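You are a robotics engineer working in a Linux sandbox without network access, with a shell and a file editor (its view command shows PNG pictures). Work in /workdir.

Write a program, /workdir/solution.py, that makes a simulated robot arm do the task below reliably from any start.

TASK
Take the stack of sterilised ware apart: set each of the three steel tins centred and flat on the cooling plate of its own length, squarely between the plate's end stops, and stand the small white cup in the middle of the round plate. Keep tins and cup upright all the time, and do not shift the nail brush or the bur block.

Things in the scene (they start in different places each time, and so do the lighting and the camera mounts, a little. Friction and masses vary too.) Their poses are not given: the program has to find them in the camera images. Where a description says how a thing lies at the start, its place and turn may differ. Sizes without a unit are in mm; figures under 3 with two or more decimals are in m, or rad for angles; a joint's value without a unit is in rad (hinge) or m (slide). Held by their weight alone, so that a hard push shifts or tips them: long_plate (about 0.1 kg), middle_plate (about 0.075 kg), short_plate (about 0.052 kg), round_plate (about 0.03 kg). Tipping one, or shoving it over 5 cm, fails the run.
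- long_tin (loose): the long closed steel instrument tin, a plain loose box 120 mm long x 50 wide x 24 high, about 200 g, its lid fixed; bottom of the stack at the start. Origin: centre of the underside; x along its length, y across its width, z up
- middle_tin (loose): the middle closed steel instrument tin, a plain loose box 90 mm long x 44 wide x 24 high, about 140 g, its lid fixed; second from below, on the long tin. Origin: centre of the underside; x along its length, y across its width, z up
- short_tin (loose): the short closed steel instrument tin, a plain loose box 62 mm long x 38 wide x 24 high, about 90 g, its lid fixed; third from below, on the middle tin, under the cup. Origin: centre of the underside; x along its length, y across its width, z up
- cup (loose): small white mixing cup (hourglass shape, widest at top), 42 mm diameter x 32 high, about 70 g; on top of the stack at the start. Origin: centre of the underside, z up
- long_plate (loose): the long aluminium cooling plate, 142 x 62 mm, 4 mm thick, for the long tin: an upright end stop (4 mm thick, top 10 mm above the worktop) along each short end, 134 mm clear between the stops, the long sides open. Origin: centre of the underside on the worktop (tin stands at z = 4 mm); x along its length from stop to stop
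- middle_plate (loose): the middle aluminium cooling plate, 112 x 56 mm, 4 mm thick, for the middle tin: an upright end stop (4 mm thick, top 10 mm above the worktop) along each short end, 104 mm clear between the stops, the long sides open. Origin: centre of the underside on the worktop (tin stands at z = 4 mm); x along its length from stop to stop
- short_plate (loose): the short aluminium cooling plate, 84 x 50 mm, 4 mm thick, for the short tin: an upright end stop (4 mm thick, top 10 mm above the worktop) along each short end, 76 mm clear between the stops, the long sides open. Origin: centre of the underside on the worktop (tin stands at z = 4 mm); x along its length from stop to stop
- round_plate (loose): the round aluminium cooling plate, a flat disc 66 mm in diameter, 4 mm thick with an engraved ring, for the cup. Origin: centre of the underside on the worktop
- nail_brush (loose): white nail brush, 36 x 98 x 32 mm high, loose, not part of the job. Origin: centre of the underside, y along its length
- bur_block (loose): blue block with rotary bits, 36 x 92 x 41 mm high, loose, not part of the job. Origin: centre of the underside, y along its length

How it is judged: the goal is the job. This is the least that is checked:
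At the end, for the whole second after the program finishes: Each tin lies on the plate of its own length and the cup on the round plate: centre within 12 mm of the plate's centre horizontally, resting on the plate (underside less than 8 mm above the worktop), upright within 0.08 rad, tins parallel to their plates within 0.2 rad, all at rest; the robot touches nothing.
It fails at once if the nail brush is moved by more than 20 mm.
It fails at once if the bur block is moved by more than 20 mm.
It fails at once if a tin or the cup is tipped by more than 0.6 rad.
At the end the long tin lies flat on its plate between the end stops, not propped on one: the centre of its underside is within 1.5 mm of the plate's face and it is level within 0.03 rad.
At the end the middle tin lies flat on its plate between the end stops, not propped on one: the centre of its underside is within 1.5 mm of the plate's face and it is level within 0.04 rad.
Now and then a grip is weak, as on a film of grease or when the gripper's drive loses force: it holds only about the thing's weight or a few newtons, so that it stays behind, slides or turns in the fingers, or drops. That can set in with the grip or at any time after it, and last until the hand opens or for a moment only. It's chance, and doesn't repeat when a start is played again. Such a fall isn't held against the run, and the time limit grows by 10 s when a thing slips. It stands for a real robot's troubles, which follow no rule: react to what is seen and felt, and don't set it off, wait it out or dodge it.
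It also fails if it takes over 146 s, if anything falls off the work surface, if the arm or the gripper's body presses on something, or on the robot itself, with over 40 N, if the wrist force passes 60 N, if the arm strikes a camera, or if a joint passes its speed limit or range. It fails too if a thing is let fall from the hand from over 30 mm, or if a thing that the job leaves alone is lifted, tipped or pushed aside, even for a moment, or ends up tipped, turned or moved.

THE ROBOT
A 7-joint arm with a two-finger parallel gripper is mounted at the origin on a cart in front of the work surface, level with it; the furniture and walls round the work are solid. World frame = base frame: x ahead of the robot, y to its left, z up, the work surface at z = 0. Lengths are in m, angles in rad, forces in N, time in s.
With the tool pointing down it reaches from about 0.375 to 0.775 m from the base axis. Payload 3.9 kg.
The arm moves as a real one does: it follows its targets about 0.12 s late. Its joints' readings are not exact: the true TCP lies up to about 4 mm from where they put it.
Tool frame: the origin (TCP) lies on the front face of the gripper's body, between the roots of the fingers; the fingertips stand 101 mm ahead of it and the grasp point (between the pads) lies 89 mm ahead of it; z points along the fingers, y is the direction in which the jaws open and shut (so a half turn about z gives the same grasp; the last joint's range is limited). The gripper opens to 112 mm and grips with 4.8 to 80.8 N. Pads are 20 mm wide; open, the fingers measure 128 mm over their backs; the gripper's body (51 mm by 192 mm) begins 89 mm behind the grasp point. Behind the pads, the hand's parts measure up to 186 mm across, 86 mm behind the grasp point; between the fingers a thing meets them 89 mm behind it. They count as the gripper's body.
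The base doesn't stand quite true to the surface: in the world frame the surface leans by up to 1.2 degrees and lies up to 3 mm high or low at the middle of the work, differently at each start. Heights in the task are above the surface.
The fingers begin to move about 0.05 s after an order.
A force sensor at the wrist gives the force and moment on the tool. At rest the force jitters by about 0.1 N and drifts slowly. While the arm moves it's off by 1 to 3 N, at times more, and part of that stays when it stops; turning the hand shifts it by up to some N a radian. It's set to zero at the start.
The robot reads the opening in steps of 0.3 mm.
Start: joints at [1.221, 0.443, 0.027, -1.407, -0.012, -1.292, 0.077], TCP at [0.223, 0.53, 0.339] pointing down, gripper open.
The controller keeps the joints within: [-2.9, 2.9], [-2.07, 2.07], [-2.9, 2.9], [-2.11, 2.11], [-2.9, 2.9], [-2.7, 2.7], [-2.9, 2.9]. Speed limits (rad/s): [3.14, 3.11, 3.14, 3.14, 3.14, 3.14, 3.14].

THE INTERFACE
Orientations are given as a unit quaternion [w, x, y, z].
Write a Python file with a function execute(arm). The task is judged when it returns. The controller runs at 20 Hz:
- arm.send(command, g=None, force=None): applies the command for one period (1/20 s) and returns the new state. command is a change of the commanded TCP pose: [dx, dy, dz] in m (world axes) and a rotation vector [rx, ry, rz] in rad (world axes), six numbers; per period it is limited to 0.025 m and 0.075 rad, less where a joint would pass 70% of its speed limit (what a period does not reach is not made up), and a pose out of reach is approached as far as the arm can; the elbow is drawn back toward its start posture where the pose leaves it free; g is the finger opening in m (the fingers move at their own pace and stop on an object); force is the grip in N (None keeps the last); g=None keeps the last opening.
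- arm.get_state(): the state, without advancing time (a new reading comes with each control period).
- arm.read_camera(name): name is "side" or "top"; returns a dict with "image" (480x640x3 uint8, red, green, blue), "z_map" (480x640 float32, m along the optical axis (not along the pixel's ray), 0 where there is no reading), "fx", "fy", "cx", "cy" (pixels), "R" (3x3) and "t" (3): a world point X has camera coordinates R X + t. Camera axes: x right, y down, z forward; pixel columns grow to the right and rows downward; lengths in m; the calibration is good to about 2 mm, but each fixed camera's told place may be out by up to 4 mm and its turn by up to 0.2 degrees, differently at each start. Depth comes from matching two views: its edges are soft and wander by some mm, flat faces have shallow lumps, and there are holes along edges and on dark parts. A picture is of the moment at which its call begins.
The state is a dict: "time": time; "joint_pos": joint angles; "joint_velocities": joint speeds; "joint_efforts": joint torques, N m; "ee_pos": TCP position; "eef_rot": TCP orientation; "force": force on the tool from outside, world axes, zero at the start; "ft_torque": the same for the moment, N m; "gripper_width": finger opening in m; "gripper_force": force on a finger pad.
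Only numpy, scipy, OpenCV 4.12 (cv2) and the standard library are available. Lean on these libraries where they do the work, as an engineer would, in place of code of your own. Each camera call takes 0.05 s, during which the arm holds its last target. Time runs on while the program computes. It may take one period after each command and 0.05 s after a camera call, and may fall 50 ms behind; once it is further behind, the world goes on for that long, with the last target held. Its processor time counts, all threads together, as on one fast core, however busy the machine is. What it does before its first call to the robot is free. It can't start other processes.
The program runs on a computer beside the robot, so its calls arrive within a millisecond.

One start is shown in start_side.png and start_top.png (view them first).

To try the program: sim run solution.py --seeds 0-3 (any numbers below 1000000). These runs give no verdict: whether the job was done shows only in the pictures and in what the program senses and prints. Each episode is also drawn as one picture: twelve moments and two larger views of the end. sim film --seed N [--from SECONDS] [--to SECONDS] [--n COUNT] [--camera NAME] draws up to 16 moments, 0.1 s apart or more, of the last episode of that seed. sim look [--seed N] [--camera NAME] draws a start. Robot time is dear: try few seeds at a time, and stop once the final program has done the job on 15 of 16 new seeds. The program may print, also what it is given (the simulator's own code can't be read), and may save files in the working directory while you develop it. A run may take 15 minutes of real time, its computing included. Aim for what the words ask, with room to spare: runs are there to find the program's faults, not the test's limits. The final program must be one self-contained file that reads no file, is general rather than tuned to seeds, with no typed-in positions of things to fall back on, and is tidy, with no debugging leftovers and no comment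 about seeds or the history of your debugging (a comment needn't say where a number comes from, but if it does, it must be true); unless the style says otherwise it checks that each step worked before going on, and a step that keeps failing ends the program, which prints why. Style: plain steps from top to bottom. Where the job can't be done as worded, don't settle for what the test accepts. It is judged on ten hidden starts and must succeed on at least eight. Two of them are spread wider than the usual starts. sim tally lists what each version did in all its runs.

View /workdir/start_side.png

View /workdir/start_top.png

```bash
cd /workdir; ls -la; sim --help; nproc; python3 -c "import numpy,scipy,cv2;print(numpy.__version__,scipy.__version__,cv2.__version__)"; python3 -c "import matplotlib"
```

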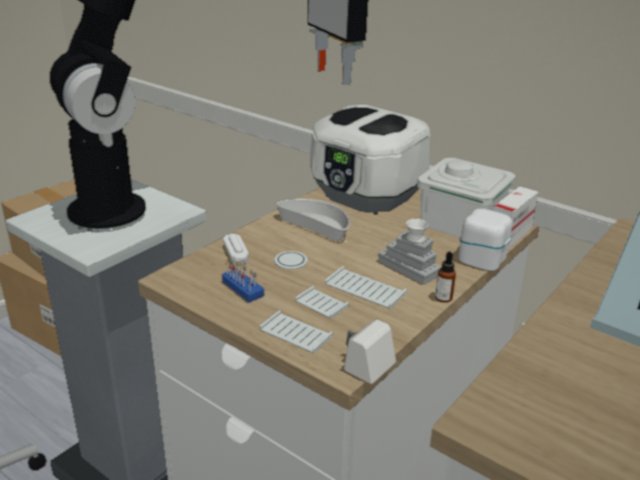

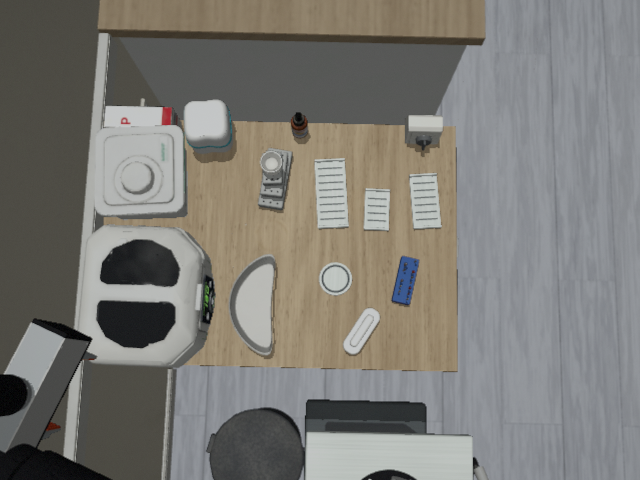

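```text
total 668
drwxr-xr-x  3 agent agent   4096 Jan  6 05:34 .
drwxr-xr-x 23 root  root    4096 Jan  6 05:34 ..
drwxr-xr-x  2 agent agent   4096 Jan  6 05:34 pics
-rw-r--r--  1 agent agent 324491 Jan  1  1970 start_side.png
-rw-r--r--  1 agent agent 341562 Jan  1  1970 start_top.png
usage: sim [-h] {run,look,film,tally} ...

positional arguments:
  {run,look,film,tally}

options:
  -h, --help            show this help message and exit
4
2.3.5 1.16.1 4.12.0
Traceback (most recent call last):
  File "<string>", line 1, in <module>
    import matplotlib
ModuleNotFoundError: No module named 'matplotlib'
```

```bash
cd /workdir; for c in run look film tally; do sim $c --help; done; for s in 1 2 3 4 5 6; do sim look --seed $s --camera top; done; ls pics
```

```text
usage: sim run [-h] [--seeds SEEDS] [--film] program

positional arguments:
  program

options:
  -h, --help     show this help message and exit
  --seeds SEEDS
  --film
usage: sim look [-h] [--seed SEED] [--camera CAMERA]

options:
  -h, --help       show this help message and exit
  --seed SEED
  --camera CAMERA
usage: sim film [-h] [--seed SEED] [--from START] [--to STOP] [--n N]
                [--camera CAMERA]

options:
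  -h, --help       show this help message and exit
  --seed SEED
  --from START
  --to STOP
  --n N
  --camera CAMERA
usage: sim tally [-h] [program]

positional arguments:
  program

options:
  -h, --help  show this help message and exit
picture: /workdir/pics/look_1.png
picture: /workdir/pics/look_3.png
picture: /workdir/pics/look_4.png
picture: /workdir/pics/look_6.png
look_1.png
look_3.png
look_4.png
look_6.png
refused: no start without overlap: the arm at home: arm wrist1 and wall_y1 (wall_y1_c0) overlap by 1.69 mm
refused: no start without overlap: the arm at home: arm wrist1 and wall_y1 (wall_y1_c0) overlap by 3.61 mm
```

```bash
cd /workdir; for s in 7 8 9 10 11 12; do sim look --seed $s --camera top; done; python3 -c "
import cv2,glob,numpy as np
fs=sorted(glob.glob('pics/look_*.png'));print(fs)
im=[cv2.imread(f) for f in fs];print(im[0].shape)
im=[cv2.resize(i,(640,480)) for i in im][:6]
cv2.imwrite('m.png',np.vstack([np.hstack(im[:3]),np.hstack(im[3:6])]))"
```

View /workdir/m.png

```text
picture: /workdir/pics/look_8.png
picture: /workdir/pics/look_9.png
picture: /workdir/pics/look_10.png
picture: /workdir/pics/look_11.png
picture: /workdir/pics/look_12.png
['pics/look_1.png', 'pics/look_10.png', 'pics/look_11.png', 'pics/look_12.png', 'pics/look_3.png', 'pics/look_4.png', 'pics/look_6.png', 'pics/look_8.png', 'pics/look_9.png']
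(480, 640, 3)
refused: no start without overlap: the arm at home: arm wrist1 and wall_y1 (wall_y1_c0) overlap by 3.08 mm
```

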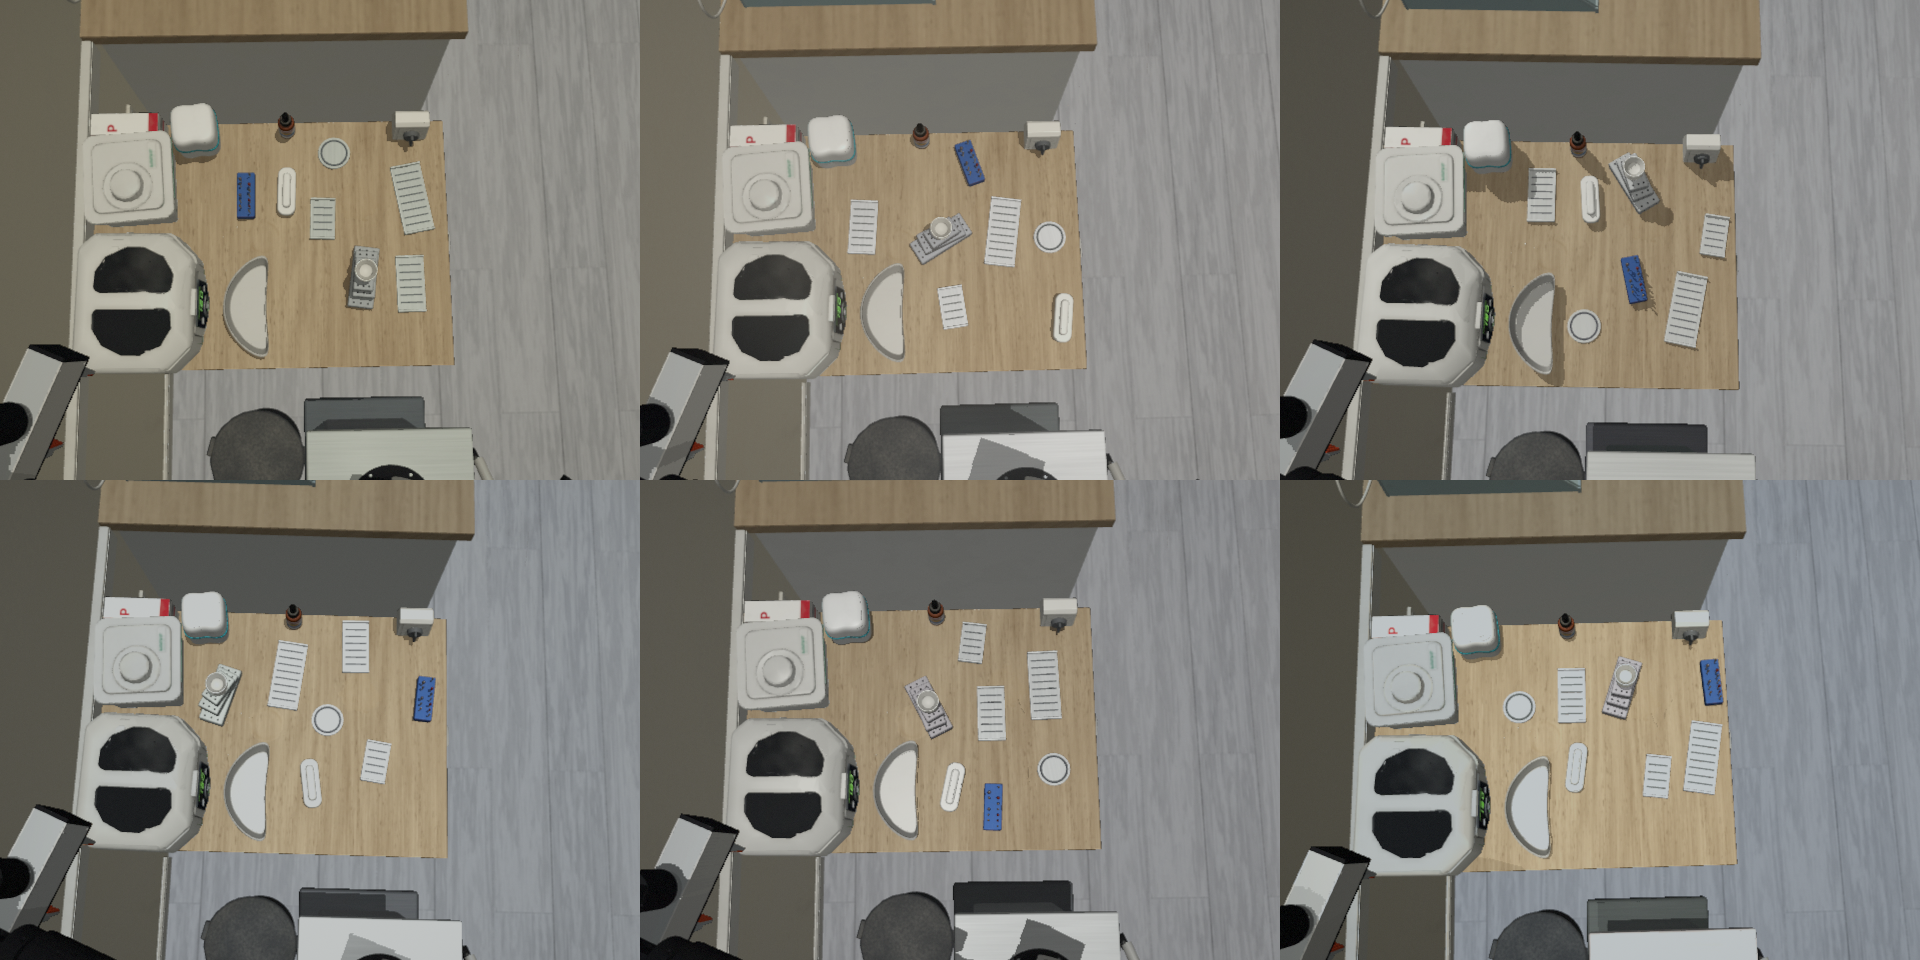

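```bash
cd /workdir; mkdir -p data; cat > grab.py <<'E'
import pickle,os,time
def execute(arm):
    d={'state':arm.get_state()}
    for n in('top','side'):
        d[n]=[arm.read_camera(n) for _ in range(4)]
    print(d['state'],arm.get_state()['time'])
    for n in('top','side'):
        print({k:v for k,v in d[n][0].items() if k not in('image','z_map')})
    pickle.dump(d,open('data/g_%d.pkl'%time.time_ns(),'wb'))
E
time sim run grab.py --seeds 0-1; ls data pics
```

```text
seed 0: ran (1.7 s)
  peaks (forces smoothed over 0.04 s; joint_speed as a share of its limit): {'wrist_N': 0.02, 'joint_speed': 0.0}
  printed:
    {'time': 0.0, 'joint_pos': array([ 1.22086994,  0.44348826,  0.02754519, -1.40803261, -0.01209929,
           -1.29166935,  0.07705802]), 'joint_velocities': array([-1.76550449e-03, -7.53021190e-04, -1.59535449e-03, -5.81848150e-04,
            7.37488020e-04,  3.76703279e-03,  5.78463736e-05]), 'joint_efforts': array([-1.05920934e-01, -4.09964987e+01, -1.60675883e+00,  1.29369951e+01,
           -7.38633465e-01, -4.46867491e-02,  1.51525139e-02]), 'ee_pos': array([0.22312412, 0.52968121, 0.33864622]), 'eef_rot': array([ 3.64570759e-04,  8.33147075e-01,  5.53051020e-01, -6.22751897e-04]), 'force': array([0., 0., 0.]), 'ft_torque': array([-0.00323093, -0.00208989, -0.00485984]), 'gripper_force': 0.0, 'gripper_width': 0.11220000000000001} 0.4
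    {'fx': 688.3301694827079, 'fy': 688.3301694827079, 'cx': 323.23195425879743, 'cy': 244.74068285635988, 'R': array([[ 0.004004  , -0.99995539, -0.00855513],
           [-0.98270307, -0.00235067, -0.18517329],
           [ 0.18514492,  0.00914859, -0.98266864]]), 't': array([0.14192426, 0.53346408, 1.28886972])}
    {'fx': 687.1619355600886, 'fy': 687.1619355600886, 'cx': 322.7850084470341, 'cy': 231.4978681451169, 'R': array([[ 0.79011885,  0.61285766, -0.01084824],
           [ 0.28178713, -0.37889386, -0.88149615],
           [-0.544342  ,  0.69342983, -0.47206658]]), 't': array([-0.47191871, -0.02864389,  1.53706148])}
seed 1: ran (1.7 s)
  peaks (forces smoothed over 0.04 s; joint_speed as a share of its limit): {'wrist_N': 0.14, 'joint_speed': 0.0}
  printed:
    {'time': 0.0, 'joint_pos': array([ 1.22092583,  0.44353783,  0.02750366, -1.40804423, -0.01208281,
           -1.29158196,  0.0769847 ]), 'joint_velocities': array([-1.63027575e-03, -5.01609097e-05,  2.02701312e-03,  1.31652670e-03,
            1.10038945e-03,  1.83102798e-03,  7.11388049e-04]), 'joint_efforts': array([-5.65843189e-01, -3.25431621e+01, -1.70673421e+00,  1.78328227e+01,
           -7.59159268e-01,  9.96630121e-03,  1.48500638e-02]), 'ee_pos': array([0.22311514, 0.5297038 , 0.33861454]), 'eef_rot': array([ 3.56853296e-04,  8.33122953e-01,  5.53087374e-01, -6.12459267e-04]), 'force': array([0., 0., 0.]), 'ft_torque': array([ 0.00479574, -0.01097242,  0.0032463 ]), 'gripper_force': 0.0, 'gripper_width': 0.11220000000000001} 0.4
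    {'fx': 688.3301694827079, 'fy': 688.3301694827079, 'cx': 323.23195425879743, 'cy': 244.74068285635988, 'R': array([[-0.01904952, -0.99979802,  0.00640571],
           [-0.98928126,  0.01792065, -0.14491871],
           [ 0.14477464, -0.00909768, -0.98942283]]), 't': array([0.13376516, 0.5013258 , 1.30629591])}
    {'fx': 687.1619355600886, 'fy': 687.1619355600886, 'cx': 322.7850084470341, 'cy': 231.4978681451169, 'R': array([[ 0.77674319,  0.62937614, -0.02357294],
           [ 0.29573696, -0.39751723, -0.86863094],
           [-0.55606624,  0.66773178, -0.49489859]]), 't': array([-0.46469436, -0.05540245,  1.56370249])}
2 run
data:
g_1799213752036049078.pkl
g_1799213752858955866.pkl

pics:
look_1.png
look_10.png
look_11.png
look_12.png
look_3.png
look_4.png
look_6.png
look_8.png
look_9.png

real	0m5.716s
user	0m0.032s
sys	0m0.000s
```

```bash
cd /workdir; sim run grab.py --seeds 3,4,6,8,9,10,11,12 | grep -E "^seed|run"; i=0; for s in 0 1 3 4 6 8 9 10 11 12; do f=$(ls data/g_*|head -1); mv $f data/s$s.pkl; done; ls data
cat > v1.py <<'E'
import pickle,numpy as np,cv2,sys
def cloud(c,z):
    v,u=np.mgrid[:480,:640]
    P=np.stack([(u-c['cx'])/c['fx']*z,(v-c['cy'])/c['fy']*z,z],-1)
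    return (P-c['t'])@c['R']
d=pickle.load(open('data/s%s.pkl'%sys.argv[1],'rb'))
out=[]
for n,(x0,y0) in(('top',(200,110)),('side',(220,180))):
    c=d[n][0]
    zs=np.array([k['z_map'] for k in d[n]])
    ok=(zs>0).all(0)
    print(n,'temporal',np.median(zs.std(0)[ok]),np.array([k['image'] for k in d[n]]).std(0).mean(), -c['R'].T@c['t'])
    P=cloud(c,zs[0]);P2=cloud(c,zs.mean(0))
    row=[c['image'][...,::-1]]
    for p,lo,hi in((P,-.015,.12),(P2,-.012,.016)):
        h=cv2.applyColorMap(np.clip((p[...,2]-lo)/(hi-lo)*255,0,255).astype('u1'),cv2.COLORMAP_TURBO);h[~ok]=0;row.append(h)
    out.append(np.hstack([cv2.resize(r[y0:y0+260,x0:x0+260],None,fx=2.5,fy=2.5,interpolation=cv2.INTER_NEAREST) for r in row]))
cv2.imwrite('m.png',np.vstack(out))
E
python3 v1.py 0
```

View /workdir/m.png

```text
seed 3: ran (1.7 s)
seed 4: ran (1.7 s)
seed 6: ran (1.7 s)
seed 8: ran (1.7 s)
seed 9: ran (1.7 s)
seed 10: ran (1.7 s)
seed 11: ran (1.7 s)
seed 12: ran (1.7 s)
8 run
s0.pkl
s1.pkl
s10.pkl
s11.pkl
s12.pkl
s3.pkl
s4.pkl
s6.pkl
s8.pkl
s9.pkl
top temporal 0.0036967183 0.5171680579448257 [0.30938186 0.13663831 1.36427362]
side temporal 0.0033314375 0.3438568927176275 [ 1.2468549  -0.77368972  0.71479566]
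```

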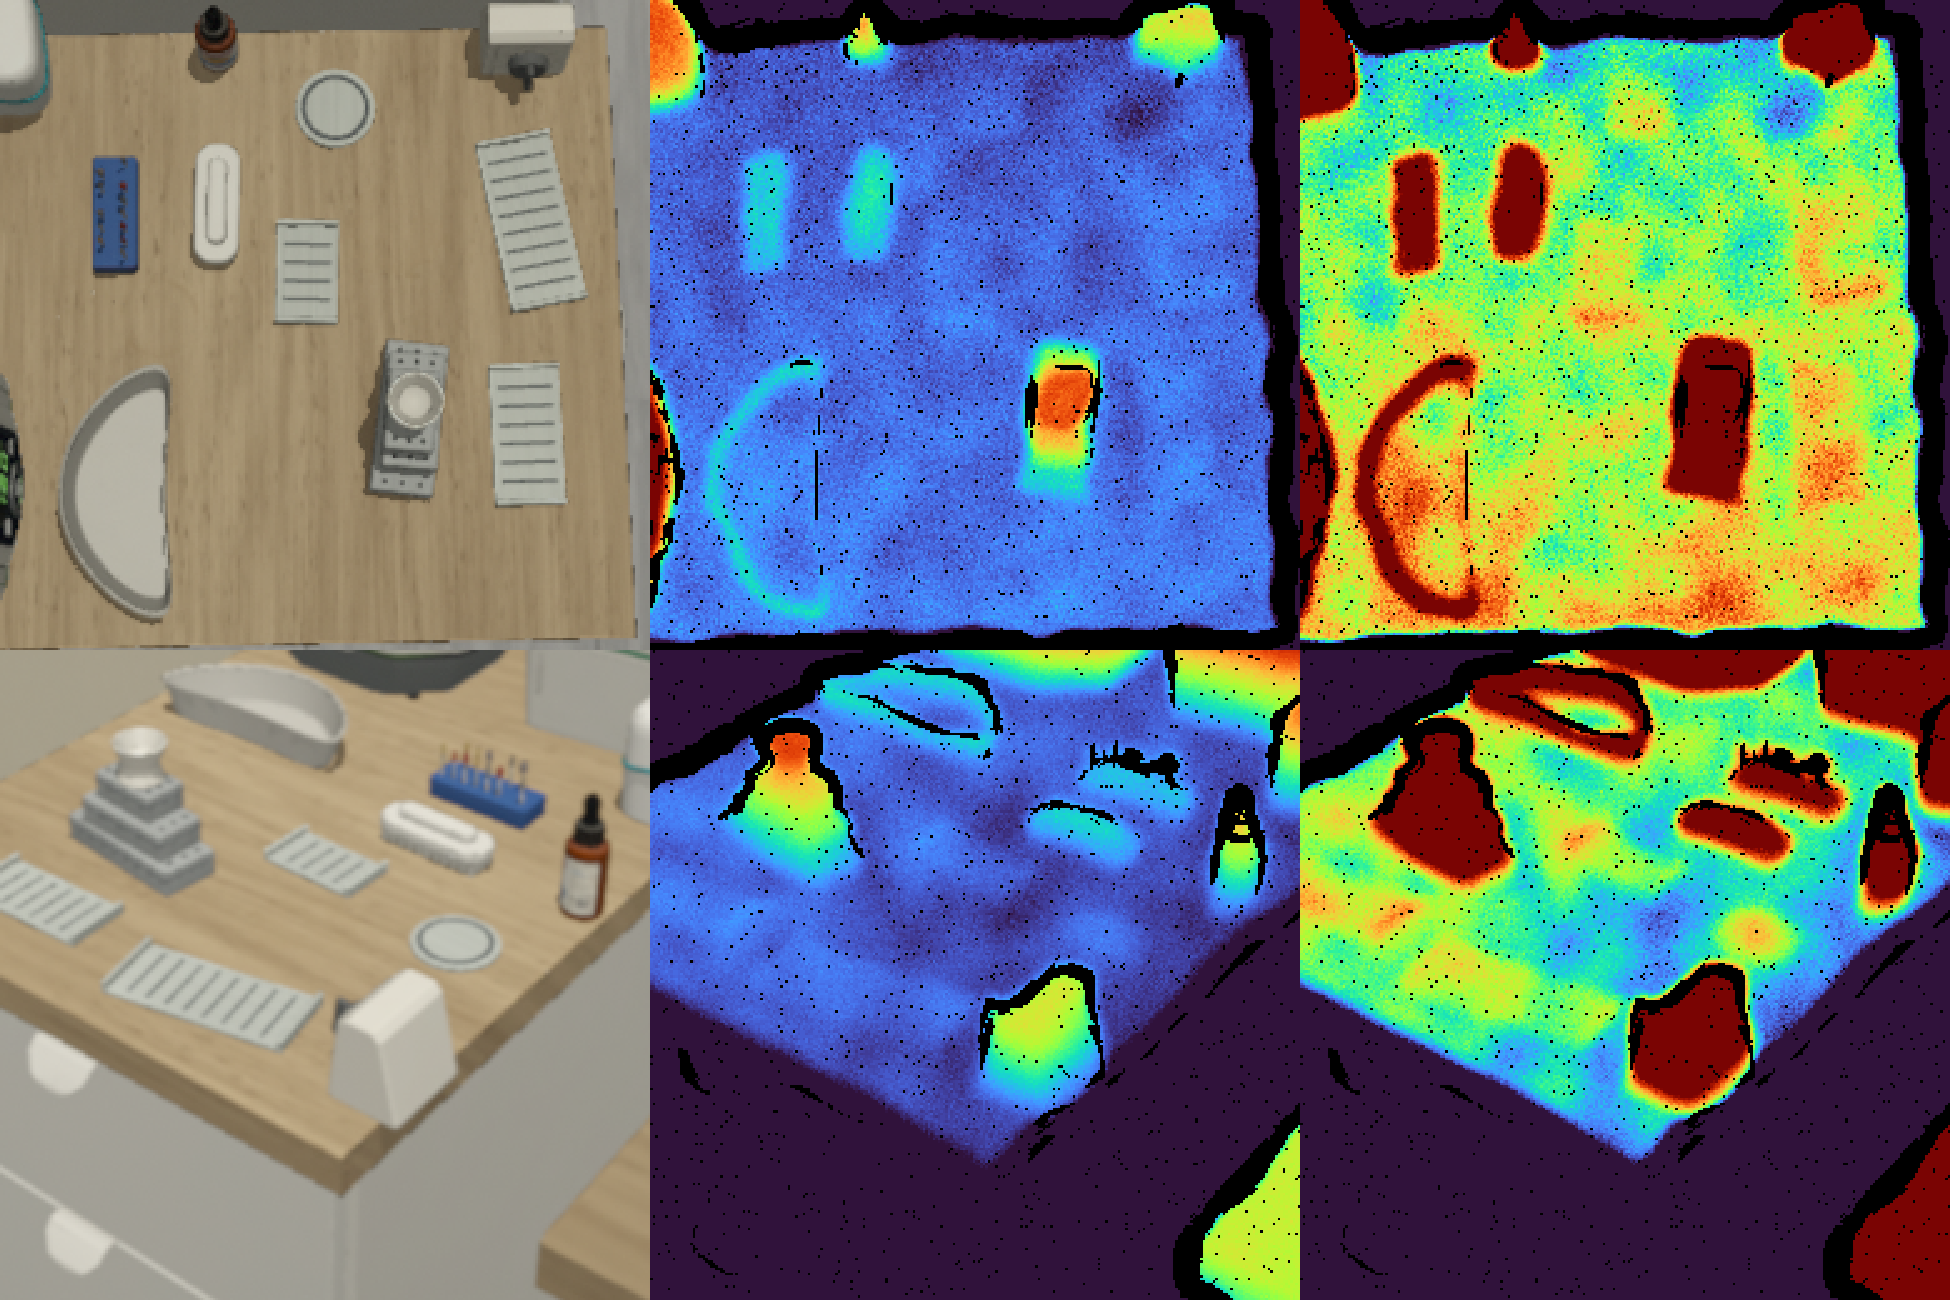

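```bash
cd /workdir; cat > v2.py <<'E'
import pickle,numpy as np,cv2,sys,glob
def cloud(c,z):
    v,u=np.mgrid[:480,:640]
    P=np.stack([(u-c['cx'])/c['fx']*z,(v-c['cy'])/c['fy']*z,z],-1)
    return (P-c['t'])@c['R']
def proj(c,X):
    p=c['R']@X+c['t'];return p[0]/p[2]*c['fx']+c['cx'],p[1]/p[2]*c['fy']+c['cy']
T=[];S=[]
for f in sorted(glob.glob('data/s*.pkl')):
    d=pickle.load(open(f,'rb'));c=d['top'][0]
    P=cloud(c,c['z_map'])
    m=(c['z_map']>0)&(P[...,2]>.085)&(P[...,2]<.12)&(P[...,0]>.35)&(P[...,0]<.80)&(P[...,1]>-.1)&(P[...,1]<.38)
    n,l,st,ce=cv2.connectedComponentsWithStats(m.astype('u1'))
    L=[(np.median(P[l==i],0),st[i,4]) for i in range(1,n) if st[i,4]>150]
    print(f,[(x.round(3),a) for x,a in L])
    X=min(L,key=lambda a:np.hypot(a[0][0]-.55,a[0][1]-.1))[0].copy();X[2]=.05
    for nm,o in(('top',T),('side',S)):
        u,v=map(int,proj(d[nm][0],X));im=np.mean([k['image'] for k in d[nm]],0).astype('u1')
        o.append(cv2.resize(im[v-48:v+48,u-48:u+48,::-1],None,fx=4,fy=4,interpolation=cv2.INTER_CUBIC))
cv2.imwrite('m.png',np.vstack([np.hstack(T[:5]),np.hstack(S[:5]),np.hstack(T[5:]),np.hstack(S[5:])]))
E
python3 v2.py
```

View /workdir/m.png

```text
data/s0.pkl [(array([0.731, 0.36 , 0.091]), np.int32(689)), (array([0.406, 0.345, 0.104]), np.int32(183)), (array([0.447, 0.049, 0.094]), np.int32(411))]
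data/s1.pkl [(array([0.732, 0.355, 0.1  ]), np.int32(1003)), (array([0.451, 0.063, 0.097]), np.int32(404))]
data/s10.pkl [(array([0.738, 0.357, 0.094]), np.int32(777)), (array([0.546, 0.155, 0.089]), np.int32(227)), (array([0.409, 0.34 , 0.104]), np.int32(174))]
data/s11.pkl [(array([0.728, 0.357, 0.089]), np.int32(628)), (array([0.68 , 0.078, 0.09 ]), np.int32(214)), (array([0.401, 0.342, 0.105]), np.int32(192))]
data/s12.pkl [(array([0.733, 0.356, 0.093]), np.int32(805)), (array([0.594, 0.333, 0.089]), np.int32(243)), (array([0.411, 0.348, 0.104]), np.int32(191))]
data/s3.pkl [(array([0.733, 0.357, 0.092]), np.int32(785)), (array([0.558, 0.201, 0.089]), np.int32(231)), (array([0.386, 0.337, 0.103]), np.int32(168))]
data/s4.pkl [(array([0.743, 0.359, 0.088]), np.int32(354)), (array([0.404, 0.342, 0.106]), np.int32(222))]
data/s6.pkl [(array([0.738, 0.356, 0.089]), np.int32(578)), (array([0.569, 0.155, 0.09 ]), np.int32(285)), (array([0.409, 0.337, 0.104]), np.int32(176))]
data/s8.pkl [(array([0.733, 0.357, 0.089]), np.int32(624)), (array([0.407, 0.34 , 0.105]), np.int32(186))]
data/s9.pkl [(array([0.735, 0.356, 0.094]), np.int32(773)), (array([0.509, 0.068, 0.096]), np.int32(354)), (array([0.404, 0.342, 0.104]), np.int32(207))]
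```

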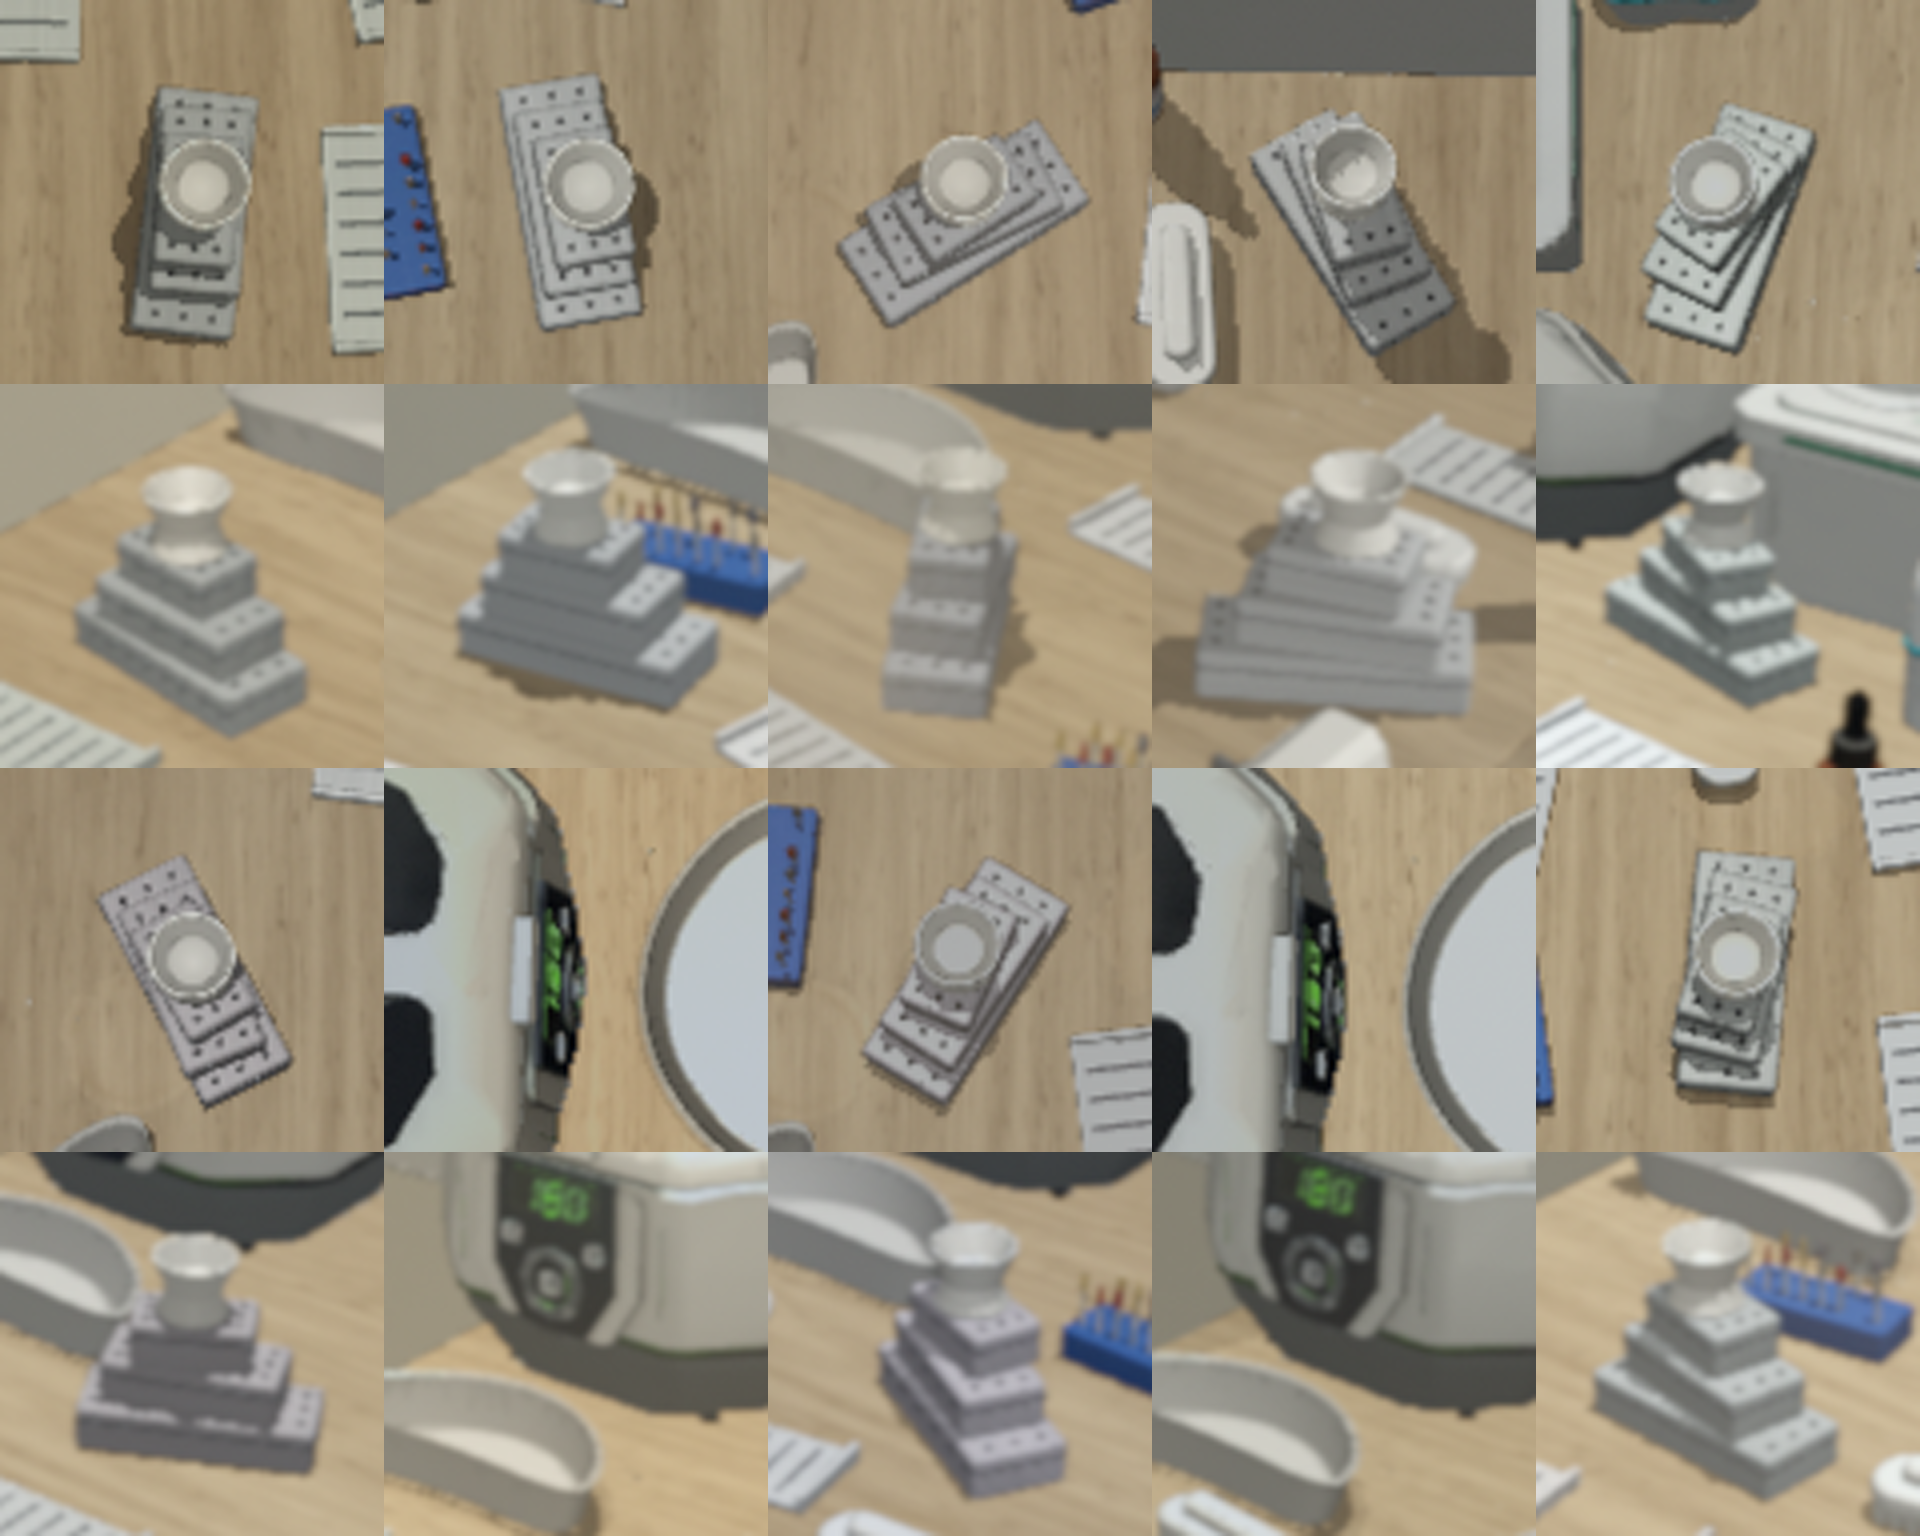

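```bash
cd /workdir; cat > v3.py <<'E'
import pickle,numpy as np,cv2,sys,glob
def cloud(c,z):
    v,u=np.mgrid[:480,:640]
    P=np.stack([(u-c['cx'])/c['fx']*z,(v-c['cy'])/c['fy']*z,z],-1)
    return (P-c['t'])@c['R']
def zmean(l):
    z=np.array([k['z_map'] for k in l]);n=(z>0).sum(0);return z.sum(0)/np.maximum(n,1)
def ortho(c,im,pl,h,res=.001):
    x,y=np.meshgrid(np.arange(.85,.25,-res),np.arange(.6,-.2,-res),indexing='ij')
    X=np.stack([x,y,pl[0]*x+pl[1]*y+pl[2]+h],-1);p=X@c['R'].T+c['t']
    return cv2.remap(im,(p[...,0]/p[...,2]*c['fx']+c['cx']).astype('f4'),(p[...,1]/p[...,2]*c['fy']+c['cy']).astype('f4'),cv2.INTER_CUBIC)
o=[];o2=[]
for f in sorted(glob.glob('data/s*.pkl')):
    d=pickle.load(open(f,'rb'))
    for n in('side','top'):
        c=d[n][0];P=cloud(c,zmean(d[n]));im=c['image'].astype('f4')
        ch=(im[...,0]-im[...,2])/(im.sum(-1)+1)
        wood=cv2.erode((ch>.07).astype('u1'),np.ones((9,9)))>0
        m=wood&(abs(P[...,2])<.02)&(P[...,0]>.25)&(P[...,0]<.8)
        Q=P[m];k=np.ones(len(Q),bool);A=np.c_[Q[:,:2],np.ones(len(Q))]
        for i in range(4):
            pl=np.linalg.lstsq(A[k],Q[k,2],rcond=None)[0];r=Q[:,2]-A@pl;k=abs(r)<2.5*r[k].std()
        print(f,n,np.degrees(pl[:2]).round(2),(1000*pl@[.55,.1,1]).round(1),(r[k].std()*1000).round(1),np.median(ch[m]).round(3),np.percentile(Q[k,:2],[.1,99.9],axis=0).round(3).tolist())
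    if len(o)<2:
        a=ortho(c,c['image'],pl,.004)[...,::-1];b=ortho(c,np.clip(ch*1200+60,0,255).astype('u1'),pl,.004)
        H=np.zeros((600,800),'f4');h=P[...,2]-P[...,:2]@pl[:2]-pl[2]
        i=((.85-P[...,0])/.001).astype(int);j=((.6-P[...,1])/.001).astype(int);ok=(i>=0)&(i<600)&(j>=0)&(j<800)
        np.maximum.at(H,(i[ok],j[ok]),h[ok]);H=cv2.dilate(H,np.ones((3,3)))
        o.append(np.hstack([a[:600,:800],cv2.cvtColor(b[:600,:800],8),cv2.applyColorMap(np.clip(H/.2*255,0,255).astype('u1'),cv2.COLORMAP_TURBO)]))
        for nm,(x,y) in dict(box=(.74,.36),bottle=(.77,.18),disp=(.77,-.05),ster=(.42,.36),ster2=(.42,.45),lid=(.66,.45),dish=(.42,.27)).items():
            i=int((.85-x)*1000);j=int((.6-y)*1000);print(nm,H[max(i-35,0):i+35,j-35:j+35].max().round(3))
cv2.imwrite('m.png',np.vstack(o))
E
python3 v3.py
```

View /workdir/m.png

```text
data/s0.pkl side [-1.41  0.09] -1.9 2.0 0.125 [[0.289, -0.135], [0.772, 0.489]]
data/s0.pkl top [-1.01 -0.  ] 1.0 2.2 0.128 [[0.277, -0.117], [0.756, 0.417]]
box 0.1
bottle 0.081
disp 0.075
ster 0.199
ster2 0.205
lid 0.138
dish 0.023
data/s1.pkl side [-0.13  1.08] 3.1 2.1 0.102 [[0.283, -0.133], [0.768, 0.476]]
data/s1.pkl top [-0.    0.65] 7.8 2.2 0.109 [[0.283, -0.121], [0.761, 0.407]]
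box 0.098
bottle 0.08
disp 0.071
ster 0.2
ster2 0.207
lid 0.14
dish 0.022
data/s10.pkl side [-1.08  0.79] 3.9 2.1 0.115 [[0.285, -0.13], [0.771, 0.481]]
data/s10.pkl top [-0.86  0.68] -2.4 2.3 0.113 [[0.282, -0.12], [0.76, 0.409]]
data/s11.pkl side [ 0.43 -0.31] 2.9 2.2 0.104 [[0.291, -0.14], [0.772, 0.478]]
data/s11.pkl top [ 0.24 -0.31] -3.8 2.2 0.111 [[0.274, -0.123], [0.752, 0.406]]
data/s12.pkl side [ 0.51 -0.83] 1.6 2.1 0.098 [[0.284, -0.134], [0.765, 0.384]]
data/s12.pkl top [ 0.64 -0.43] -1.8 2.2 0.103 [[0.28, -0.12], [0.759, 0.409]]
data/s3.pkl side [0.97 0.17] -6.7 2.0 0.104 [[0.287, -0.133], [0.773, 0.477]]
data/s3.pkl top [1.09 0.3 ] -5.4 2.4 0.105 [[0.28, -0.126], [0.761, 0.409]]
data/s4.pkl side [-0.44  0.03] 0.6 2.3 0.122 [[0.285, -0.137], [0.77, 0.475]]
data/s4.pkl top [-0.4  -0.05] -9.7 2.3 0.127 [[0.279, -0.125], [0.762, 0.408]]
data/s6.pkl side [-0.55  0.64] 0.8 2.5 0.1 [[0.285, -0.131], [0.773, 0.492]]
data/s6.pkl top [-0.79  0.15] -1.6 2.5 0.101 [[0.281, -0.124], [0.762, 0.408]]
data/s8.pkl side [-1.01  0.12] 5.2 2.5 0.11 [[0.284, -0.139], [0.769, 0.477]]
data/s8.pkl top [-0.75 -0.22] -3.1 2.3 0.106 [[0.275, -0.121], [0.755, 0.418]]
data/s9.pkl side [-0.87 -0.22] -3.7 2.2 0.1 [[0.276, -0.136], [0.764, 0.485]]
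data/s9.pkl top [-0.79 -0.33] 2.4 2.6 0.11 [[0.284, -0.12], [0.763, 0.409]]
```

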